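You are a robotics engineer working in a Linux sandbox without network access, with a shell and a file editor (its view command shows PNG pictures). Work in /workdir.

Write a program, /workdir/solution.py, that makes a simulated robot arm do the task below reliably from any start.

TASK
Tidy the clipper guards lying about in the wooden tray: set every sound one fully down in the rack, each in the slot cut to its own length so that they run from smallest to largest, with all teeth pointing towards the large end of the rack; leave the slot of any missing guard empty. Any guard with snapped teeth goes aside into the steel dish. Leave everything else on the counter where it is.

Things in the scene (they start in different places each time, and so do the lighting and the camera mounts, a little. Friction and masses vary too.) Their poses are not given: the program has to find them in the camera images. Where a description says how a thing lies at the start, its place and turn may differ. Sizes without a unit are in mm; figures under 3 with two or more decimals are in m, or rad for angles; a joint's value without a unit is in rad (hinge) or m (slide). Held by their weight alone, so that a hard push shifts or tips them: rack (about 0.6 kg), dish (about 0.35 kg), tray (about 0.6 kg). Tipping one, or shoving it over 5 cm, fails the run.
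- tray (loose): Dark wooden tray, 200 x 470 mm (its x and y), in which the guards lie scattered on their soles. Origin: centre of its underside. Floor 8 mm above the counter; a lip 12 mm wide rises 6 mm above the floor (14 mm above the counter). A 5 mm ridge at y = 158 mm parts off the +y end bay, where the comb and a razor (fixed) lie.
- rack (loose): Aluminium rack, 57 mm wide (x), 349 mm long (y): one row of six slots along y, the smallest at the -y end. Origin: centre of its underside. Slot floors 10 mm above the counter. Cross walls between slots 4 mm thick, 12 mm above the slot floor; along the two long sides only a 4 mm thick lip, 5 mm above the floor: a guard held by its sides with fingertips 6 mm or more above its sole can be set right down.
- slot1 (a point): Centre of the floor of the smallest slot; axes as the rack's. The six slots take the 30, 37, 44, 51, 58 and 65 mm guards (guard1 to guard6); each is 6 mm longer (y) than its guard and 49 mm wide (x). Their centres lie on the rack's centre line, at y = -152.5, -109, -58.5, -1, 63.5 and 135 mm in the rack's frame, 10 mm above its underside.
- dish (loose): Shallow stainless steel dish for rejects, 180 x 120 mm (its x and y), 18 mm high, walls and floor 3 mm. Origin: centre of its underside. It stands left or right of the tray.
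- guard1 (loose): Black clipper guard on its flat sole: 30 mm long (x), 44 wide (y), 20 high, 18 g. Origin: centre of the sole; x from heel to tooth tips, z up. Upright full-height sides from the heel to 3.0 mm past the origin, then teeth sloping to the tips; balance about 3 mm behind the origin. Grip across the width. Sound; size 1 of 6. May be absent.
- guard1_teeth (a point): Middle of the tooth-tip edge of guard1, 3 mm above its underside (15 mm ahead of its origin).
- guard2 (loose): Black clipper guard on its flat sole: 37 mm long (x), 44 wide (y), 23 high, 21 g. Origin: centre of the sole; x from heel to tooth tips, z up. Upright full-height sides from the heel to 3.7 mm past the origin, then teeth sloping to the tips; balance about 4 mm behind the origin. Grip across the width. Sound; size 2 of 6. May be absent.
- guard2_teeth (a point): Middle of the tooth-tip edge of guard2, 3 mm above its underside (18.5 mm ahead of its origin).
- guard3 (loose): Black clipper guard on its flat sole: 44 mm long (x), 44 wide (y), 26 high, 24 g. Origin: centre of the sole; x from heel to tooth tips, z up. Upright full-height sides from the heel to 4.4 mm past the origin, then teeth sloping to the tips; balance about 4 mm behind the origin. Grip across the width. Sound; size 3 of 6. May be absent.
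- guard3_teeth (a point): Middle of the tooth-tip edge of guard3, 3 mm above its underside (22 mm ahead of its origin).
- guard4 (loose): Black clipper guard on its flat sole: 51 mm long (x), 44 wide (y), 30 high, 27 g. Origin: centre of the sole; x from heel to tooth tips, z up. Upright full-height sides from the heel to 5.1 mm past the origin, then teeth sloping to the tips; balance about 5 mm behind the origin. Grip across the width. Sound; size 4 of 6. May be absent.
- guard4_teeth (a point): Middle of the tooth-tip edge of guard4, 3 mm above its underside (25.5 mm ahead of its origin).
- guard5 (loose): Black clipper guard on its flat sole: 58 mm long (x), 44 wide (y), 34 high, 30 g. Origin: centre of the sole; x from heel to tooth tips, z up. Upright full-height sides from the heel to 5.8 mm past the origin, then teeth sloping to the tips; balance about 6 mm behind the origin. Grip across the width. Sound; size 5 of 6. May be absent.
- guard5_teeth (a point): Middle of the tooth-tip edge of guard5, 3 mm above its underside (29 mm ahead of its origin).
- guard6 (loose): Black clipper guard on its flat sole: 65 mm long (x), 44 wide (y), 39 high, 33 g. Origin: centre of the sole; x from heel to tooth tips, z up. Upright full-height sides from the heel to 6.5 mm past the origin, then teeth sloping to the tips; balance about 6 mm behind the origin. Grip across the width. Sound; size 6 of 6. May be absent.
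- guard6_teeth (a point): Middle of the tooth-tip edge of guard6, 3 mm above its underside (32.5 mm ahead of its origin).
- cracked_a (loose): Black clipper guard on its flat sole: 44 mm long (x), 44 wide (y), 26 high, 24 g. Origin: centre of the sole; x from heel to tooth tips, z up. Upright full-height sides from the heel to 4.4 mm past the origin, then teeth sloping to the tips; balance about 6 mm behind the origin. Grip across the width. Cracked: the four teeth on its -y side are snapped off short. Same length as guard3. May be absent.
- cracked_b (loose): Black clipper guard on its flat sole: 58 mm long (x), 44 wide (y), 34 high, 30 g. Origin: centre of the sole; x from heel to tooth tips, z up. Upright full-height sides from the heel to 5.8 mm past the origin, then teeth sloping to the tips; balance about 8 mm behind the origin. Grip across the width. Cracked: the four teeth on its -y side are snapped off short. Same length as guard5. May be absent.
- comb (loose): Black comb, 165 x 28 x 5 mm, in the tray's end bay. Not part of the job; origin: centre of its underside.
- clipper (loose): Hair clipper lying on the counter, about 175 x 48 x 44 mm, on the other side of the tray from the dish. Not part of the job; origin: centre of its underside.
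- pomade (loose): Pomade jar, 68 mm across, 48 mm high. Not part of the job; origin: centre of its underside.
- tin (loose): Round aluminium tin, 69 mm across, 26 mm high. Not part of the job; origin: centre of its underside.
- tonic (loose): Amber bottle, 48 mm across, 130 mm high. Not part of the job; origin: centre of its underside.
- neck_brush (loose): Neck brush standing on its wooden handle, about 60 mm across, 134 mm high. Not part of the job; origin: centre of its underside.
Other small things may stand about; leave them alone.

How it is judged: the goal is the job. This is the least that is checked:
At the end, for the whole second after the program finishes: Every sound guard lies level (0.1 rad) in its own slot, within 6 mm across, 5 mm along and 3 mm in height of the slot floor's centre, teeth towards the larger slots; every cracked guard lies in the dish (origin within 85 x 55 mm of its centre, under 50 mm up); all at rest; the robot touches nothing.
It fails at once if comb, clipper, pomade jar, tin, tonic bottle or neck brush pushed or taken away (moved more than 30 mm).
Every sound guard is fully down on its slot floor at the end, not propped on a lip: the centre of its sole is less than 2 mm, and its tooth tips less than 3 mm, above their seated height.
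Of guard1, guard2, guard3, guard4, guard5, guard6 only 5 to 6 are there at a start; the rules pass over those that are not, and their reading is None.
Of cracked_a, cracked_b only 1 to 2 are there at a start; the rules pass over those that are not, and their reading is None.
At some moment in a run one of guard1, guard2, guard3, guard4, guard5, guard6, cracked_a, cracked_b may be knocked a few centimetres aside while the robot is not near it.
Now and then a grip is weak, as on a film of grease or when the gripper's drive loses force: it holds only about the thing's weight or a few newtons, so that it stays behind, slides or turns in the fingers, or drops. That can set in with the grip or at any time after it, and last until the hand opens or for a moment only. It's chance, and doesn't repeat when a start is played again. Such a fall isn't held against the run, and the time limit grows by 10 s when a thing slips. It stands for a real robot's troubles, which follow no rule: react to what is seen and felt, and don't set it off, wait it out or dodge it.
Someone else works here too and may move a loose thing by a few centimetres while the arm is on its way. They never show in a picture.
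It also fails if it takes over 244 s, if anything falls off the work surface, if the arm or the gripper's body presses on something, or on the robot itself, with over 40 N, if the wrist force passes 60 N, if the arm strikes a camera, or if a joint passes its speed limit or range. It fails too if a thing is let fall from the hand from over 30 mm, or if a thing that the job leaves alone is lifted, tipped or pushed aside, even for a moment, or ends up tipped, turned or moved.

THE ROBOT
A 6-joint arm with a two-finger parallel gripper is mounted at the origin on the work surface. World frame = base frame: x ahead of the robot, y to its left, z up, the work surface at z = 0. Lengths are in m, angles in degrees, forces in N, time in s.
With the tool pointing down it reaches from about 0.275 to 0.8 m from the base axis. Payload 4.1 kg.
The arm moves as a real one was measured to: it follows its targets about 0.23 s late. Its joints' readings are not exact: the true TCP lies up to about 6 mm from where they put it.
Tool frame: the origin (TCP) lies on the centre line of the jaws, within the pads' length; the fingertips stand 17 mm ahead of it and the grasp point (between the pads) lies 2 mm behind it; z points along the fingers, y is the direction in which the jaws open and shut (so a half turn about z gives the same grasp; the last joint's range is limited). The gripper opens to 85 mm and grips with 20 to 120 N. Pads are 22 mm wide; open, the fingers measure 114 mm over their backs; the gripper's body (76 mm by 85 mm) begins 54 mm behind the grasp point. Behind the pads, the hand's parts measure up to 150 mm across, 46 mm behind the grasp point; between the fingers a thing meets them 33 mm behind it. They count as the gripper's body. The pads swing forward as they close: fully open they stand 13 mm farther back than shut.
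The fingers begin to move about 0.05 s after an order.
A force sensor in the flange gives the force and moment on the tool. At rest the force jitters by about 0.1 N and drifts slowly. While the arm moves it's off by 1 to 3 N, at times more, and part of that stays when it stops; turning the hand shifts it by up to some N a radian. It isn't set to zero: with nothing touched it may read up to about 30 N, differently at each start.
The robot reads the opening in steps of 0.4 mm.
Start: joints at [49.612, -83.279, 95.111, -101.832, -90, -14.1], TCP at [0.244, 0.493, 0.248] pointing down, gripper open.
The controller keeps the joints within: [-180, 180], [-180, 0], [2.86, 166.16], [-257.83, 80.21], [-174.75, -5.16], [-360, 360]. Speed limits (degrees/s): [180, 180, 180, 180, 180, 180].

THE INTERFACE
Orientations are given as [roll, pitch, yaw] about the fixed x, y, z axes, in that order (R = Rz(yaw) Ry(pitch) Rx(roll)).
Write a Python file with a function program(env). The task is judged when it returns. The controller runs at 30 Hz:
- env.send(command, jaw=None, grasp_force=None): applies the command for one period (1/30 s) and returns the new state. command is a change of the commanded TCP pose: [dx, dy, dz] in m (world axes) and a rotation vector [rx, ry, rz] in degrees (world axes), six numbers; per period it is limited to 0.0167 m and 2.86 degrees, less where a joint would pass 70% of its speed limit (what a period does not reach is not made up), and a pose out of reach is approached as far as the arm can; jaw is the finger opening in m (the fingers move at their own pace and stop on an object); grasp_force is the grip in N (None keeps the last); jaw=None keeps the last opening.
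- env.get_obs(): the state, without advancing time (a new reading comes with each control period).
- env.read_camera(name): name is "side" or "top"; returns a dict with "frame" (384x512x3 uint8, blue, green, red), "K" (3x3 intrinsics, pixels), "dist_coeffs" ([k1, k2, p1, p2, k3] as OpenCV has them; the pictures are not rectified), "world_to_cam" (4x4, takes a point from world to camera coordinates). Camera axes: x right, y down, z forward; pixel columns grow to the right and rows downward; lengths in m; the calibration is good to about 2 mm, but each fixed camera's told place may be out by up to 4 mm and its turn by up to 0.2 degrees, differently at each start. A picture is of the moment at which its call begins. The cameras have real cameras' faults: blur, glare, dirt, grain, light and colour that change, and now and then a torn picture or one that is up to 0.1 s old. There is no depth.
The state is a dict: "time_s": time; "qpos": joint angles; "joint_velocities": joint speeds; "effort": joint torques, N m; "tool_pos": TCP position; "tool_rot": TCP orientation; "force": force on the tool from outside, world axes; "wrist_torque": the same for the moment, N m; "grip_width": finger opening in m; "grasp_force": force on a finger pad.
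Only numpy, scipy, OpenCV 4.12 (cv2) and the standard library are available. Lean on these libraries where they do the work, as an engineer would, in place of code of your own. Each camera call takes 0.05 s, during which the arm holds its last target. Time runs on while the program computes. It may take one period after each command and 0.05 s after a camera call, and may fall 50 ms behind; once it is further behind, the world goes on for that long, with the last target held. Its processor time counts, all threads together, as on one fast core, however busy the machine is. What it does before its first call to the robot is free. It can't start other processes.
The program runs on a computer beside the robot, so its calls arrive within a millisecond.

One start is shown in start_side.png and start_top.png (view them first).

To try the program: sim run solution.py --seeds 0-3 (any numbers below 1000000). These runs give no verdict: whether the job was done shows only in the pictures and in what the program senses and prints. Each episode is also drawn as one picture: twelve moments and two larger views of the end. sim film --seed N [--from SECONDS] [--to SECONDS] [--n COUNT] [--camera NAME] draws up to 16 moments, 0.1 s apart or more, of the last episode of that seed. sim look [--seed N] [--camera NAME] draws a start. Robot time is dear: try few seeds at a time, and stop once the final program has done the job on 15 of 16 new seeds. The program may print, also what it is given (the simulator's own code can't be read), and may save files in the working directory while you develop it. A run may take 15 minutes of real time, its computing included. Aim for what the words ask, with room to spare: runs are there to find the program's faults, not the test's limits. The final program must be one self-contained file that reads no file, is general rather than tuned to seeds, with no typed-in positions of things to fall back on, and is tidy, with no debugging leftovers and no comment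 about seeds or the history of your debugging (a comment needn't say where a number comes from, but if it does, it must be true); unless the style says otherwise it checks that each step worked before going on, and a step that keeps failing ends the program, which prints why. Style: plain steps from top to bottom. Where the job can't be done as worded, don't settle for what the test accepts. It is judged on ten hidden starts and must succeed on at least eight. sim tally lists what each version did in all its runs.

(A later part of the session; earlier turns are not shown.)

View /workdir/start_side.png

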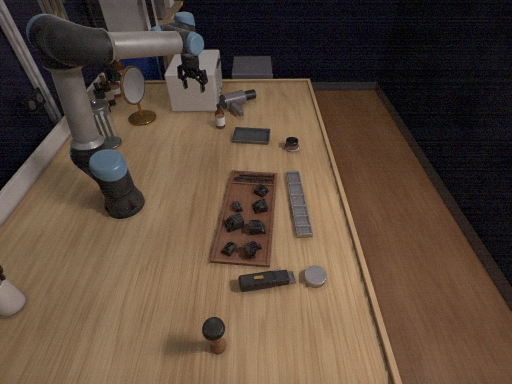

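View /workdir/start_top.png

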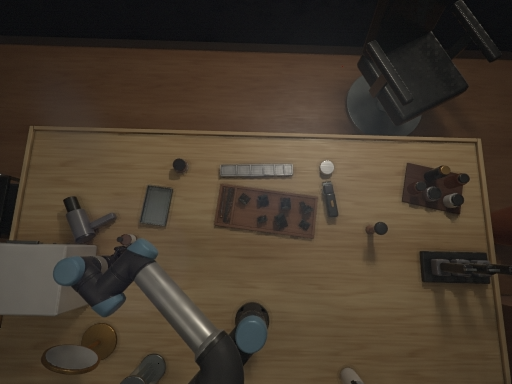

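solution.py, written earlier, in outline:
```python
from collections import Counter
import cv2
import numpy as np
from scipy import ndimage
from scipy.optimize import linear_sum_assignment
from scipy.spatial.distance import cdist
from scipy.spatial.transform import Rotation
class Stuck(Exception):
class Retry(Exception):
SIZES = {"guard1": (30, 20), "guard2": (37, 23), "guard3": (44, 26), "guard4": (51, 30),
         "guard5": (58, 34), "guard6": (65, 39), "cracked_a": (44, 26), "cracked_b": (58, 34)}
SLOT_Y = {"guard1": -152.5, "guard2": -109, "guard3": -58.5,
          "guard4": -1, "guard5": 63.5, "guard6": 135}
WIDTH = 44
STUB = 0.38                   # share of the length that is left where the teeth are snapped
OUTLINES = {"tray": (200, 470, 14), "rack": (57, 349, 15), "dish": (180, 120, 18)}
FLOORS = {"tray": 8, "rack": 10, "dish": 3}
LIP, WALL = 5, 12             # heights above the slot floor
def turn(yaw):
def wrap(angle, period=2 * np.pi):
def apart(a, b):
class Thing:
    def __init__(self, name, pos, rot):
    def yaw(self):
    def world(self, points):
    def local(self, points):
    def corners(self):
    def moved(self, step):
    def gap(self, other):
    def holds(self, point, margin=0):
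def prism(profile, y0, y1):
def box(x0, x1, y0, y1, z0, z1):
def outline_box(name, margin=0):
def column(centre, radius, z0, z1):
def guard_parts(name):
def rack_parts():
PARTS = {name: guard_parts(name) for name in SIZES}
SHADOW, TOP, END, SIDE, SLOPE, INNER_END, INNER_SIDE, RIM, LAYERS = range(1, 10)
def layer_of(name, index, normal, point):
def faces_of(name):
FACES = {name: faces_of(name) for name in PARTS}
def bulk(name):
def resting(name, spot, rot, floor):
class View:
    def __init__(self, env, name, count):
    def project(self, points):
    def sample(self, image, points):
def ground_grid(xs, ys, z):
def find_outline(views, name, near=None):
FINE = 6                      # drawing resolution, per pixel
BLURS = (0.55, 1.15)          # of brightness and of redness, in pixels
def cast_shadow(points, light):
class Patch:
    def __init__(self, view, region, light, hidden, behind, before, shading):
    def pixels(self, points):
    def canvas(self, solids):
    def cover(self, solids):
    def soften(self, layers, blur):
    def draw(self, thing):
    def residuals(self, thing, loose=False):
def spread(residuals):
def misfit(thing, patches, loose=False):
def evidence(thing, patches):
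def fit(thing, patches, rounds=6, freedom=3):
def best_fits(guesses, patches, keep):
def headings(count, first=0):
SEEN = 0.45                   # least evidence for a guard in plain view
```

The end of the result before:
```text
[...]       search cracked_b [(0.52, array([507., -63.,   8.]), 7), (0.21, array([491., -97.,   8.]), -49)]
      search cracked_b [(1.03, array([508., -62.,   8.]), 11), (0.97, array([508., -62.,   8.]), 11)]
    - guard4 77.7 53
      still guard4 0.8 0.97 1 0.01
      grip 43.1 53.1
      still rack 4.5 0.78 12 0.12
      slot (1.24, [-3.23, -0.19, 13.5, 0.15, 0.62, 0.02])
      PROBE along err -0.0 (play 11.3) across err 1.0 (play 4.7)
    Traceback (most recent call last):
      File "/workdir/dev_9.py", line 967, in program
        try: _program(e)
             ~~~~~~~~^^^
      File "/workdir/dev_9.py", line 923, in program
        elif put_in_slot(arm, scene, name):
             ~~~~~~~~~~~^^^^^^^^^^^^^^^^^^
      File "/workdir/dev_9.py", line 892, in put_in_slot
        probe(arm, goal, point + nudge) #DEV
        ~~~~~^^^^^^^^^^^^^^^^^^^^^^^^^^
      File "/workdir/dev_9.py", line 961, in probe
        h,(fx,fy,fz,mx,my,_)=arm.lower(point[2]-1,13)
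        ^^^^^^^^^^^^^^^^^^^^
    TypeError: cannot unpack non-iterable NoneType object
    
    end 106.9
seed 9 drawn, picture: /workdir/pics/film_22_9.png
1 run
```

```bash
cd /workdir; cat > rp.py <<'E'
import pickle,numpy as np
def load(s):
    log,shots=pickle.load(open('d/run_%s.pk'%s,'rb'));G={}
    for i,n,r in shots:
        F=np.full((384,512,3),100,np.uint8);F[90:340,110:400]=r['frame'];G.setdefault(i,{}).setdefault(n,[]).append(dict(r,frame=F))
    return log,[(log[i-1][2]['time_s'] if i else 0,g) for i,g in G.items()]
class E:
    def __init__(s,D): s.D=D;s.i=0
    def read_camera(s,n): s.i+=1;return s.D[n][s.i%len(s.D[n])]
E
cat > t6.py <<'E'
from solution import *
from rp import *
for s,order in ((0,['guard6','guard5','cracked_b','guard4','guard3']),(2,['guard5','guard4','guard3']),(9,['guard5'])):
    log,G=load(s);L=[(t,g) for t,g in G if 'top' in g]
    S=Scene(E(L[0][1]));k=2 if s==0 else 3
    S.env=E(L[k-1][1]);S.views=[S.fresh_view(i,4) for i in (0,1)];S.follow_holder('rack');print()
    S.guards={}
    for n,(t,g) in zip(order,L[k:]):
        if n not in SLOT_Y: continue
        S.env=E(g);S.views=[S.fresh_view(i,4) for i in (0,1)];goal=S.guards[n]=slot_pose(S,n);P=S.patches(goal)
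        print(s,n,t,[goal.local(fit(goal,p,10).pos)[:2].round(1) for p in (P[:1],P[1:],P)])
    W=np.array([np.r_[o['force'],o['wrist_torque']] for c,k,o in log]);z=np.array([o['tool_pos'][2] for c,k,o in log])
    d=W[3:]-W[:-3];m=(z[3:]<.05)&(abs(d[:,2])<2)&(np.hypot(d[:,3],d[:,4])>.2)
    print(m.sum(),np.linalg.lstsq(d[m][:,3:5],d[m][:,:2],rcond=None)[0].round(2))
E
export OMP_NUM_THREADS=1 OPENBLAS_NUM_THREADS=1; python3 t6.py
```

View /workdir/pics/film_20_0.png

```text
  rack:3/0.1
0 guard6 53.5583 [array([6.9, 0.3]), array([-6.2,  3.2]), array([-4.3,  1.5])]
0 guard5 82.225 [array([-0.1, -0.3]), array([-0.5, -0.7]), array([-0.3, -0.3])]
0 guard4 110.2833 [array([1. , 0.5]), array([-4.2,  0.9]), array([0.7, 0.4])]
0 guard3 126.0833 [array([4.5, 2.6]), array([-2.7,  0.8]), array([4.1, 1.8])]
58 [[-0.28  3.94]
 [-4.32  0.37]]
  rack:20/19.1the rack has moved

2 guard5 55.6917 [array([1.2, 3.6]), array([-16.2,   3.7]), array([-1.4,  3. ])]
2 guard4 85.1333 [array([3.1, 2.8]), array([-4.4,  3.9]), array([2. , 2.5])]
2 guard3 101.75 [array([2.1, 2.5]), array([-1.9,  1.9]), array([0.3, 1.8])]
59 [[-0.31  4.2 ]
 [-4.    0.16]]
  rack:22/22.3the rack has moved

9 guard5 77.725 [array([2.9, 2.3]), array([1.6, 3.2]), array([2.5, 3.2])]
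39 [[-0.09  4.17]
 [-4.12 -0.05]]
```

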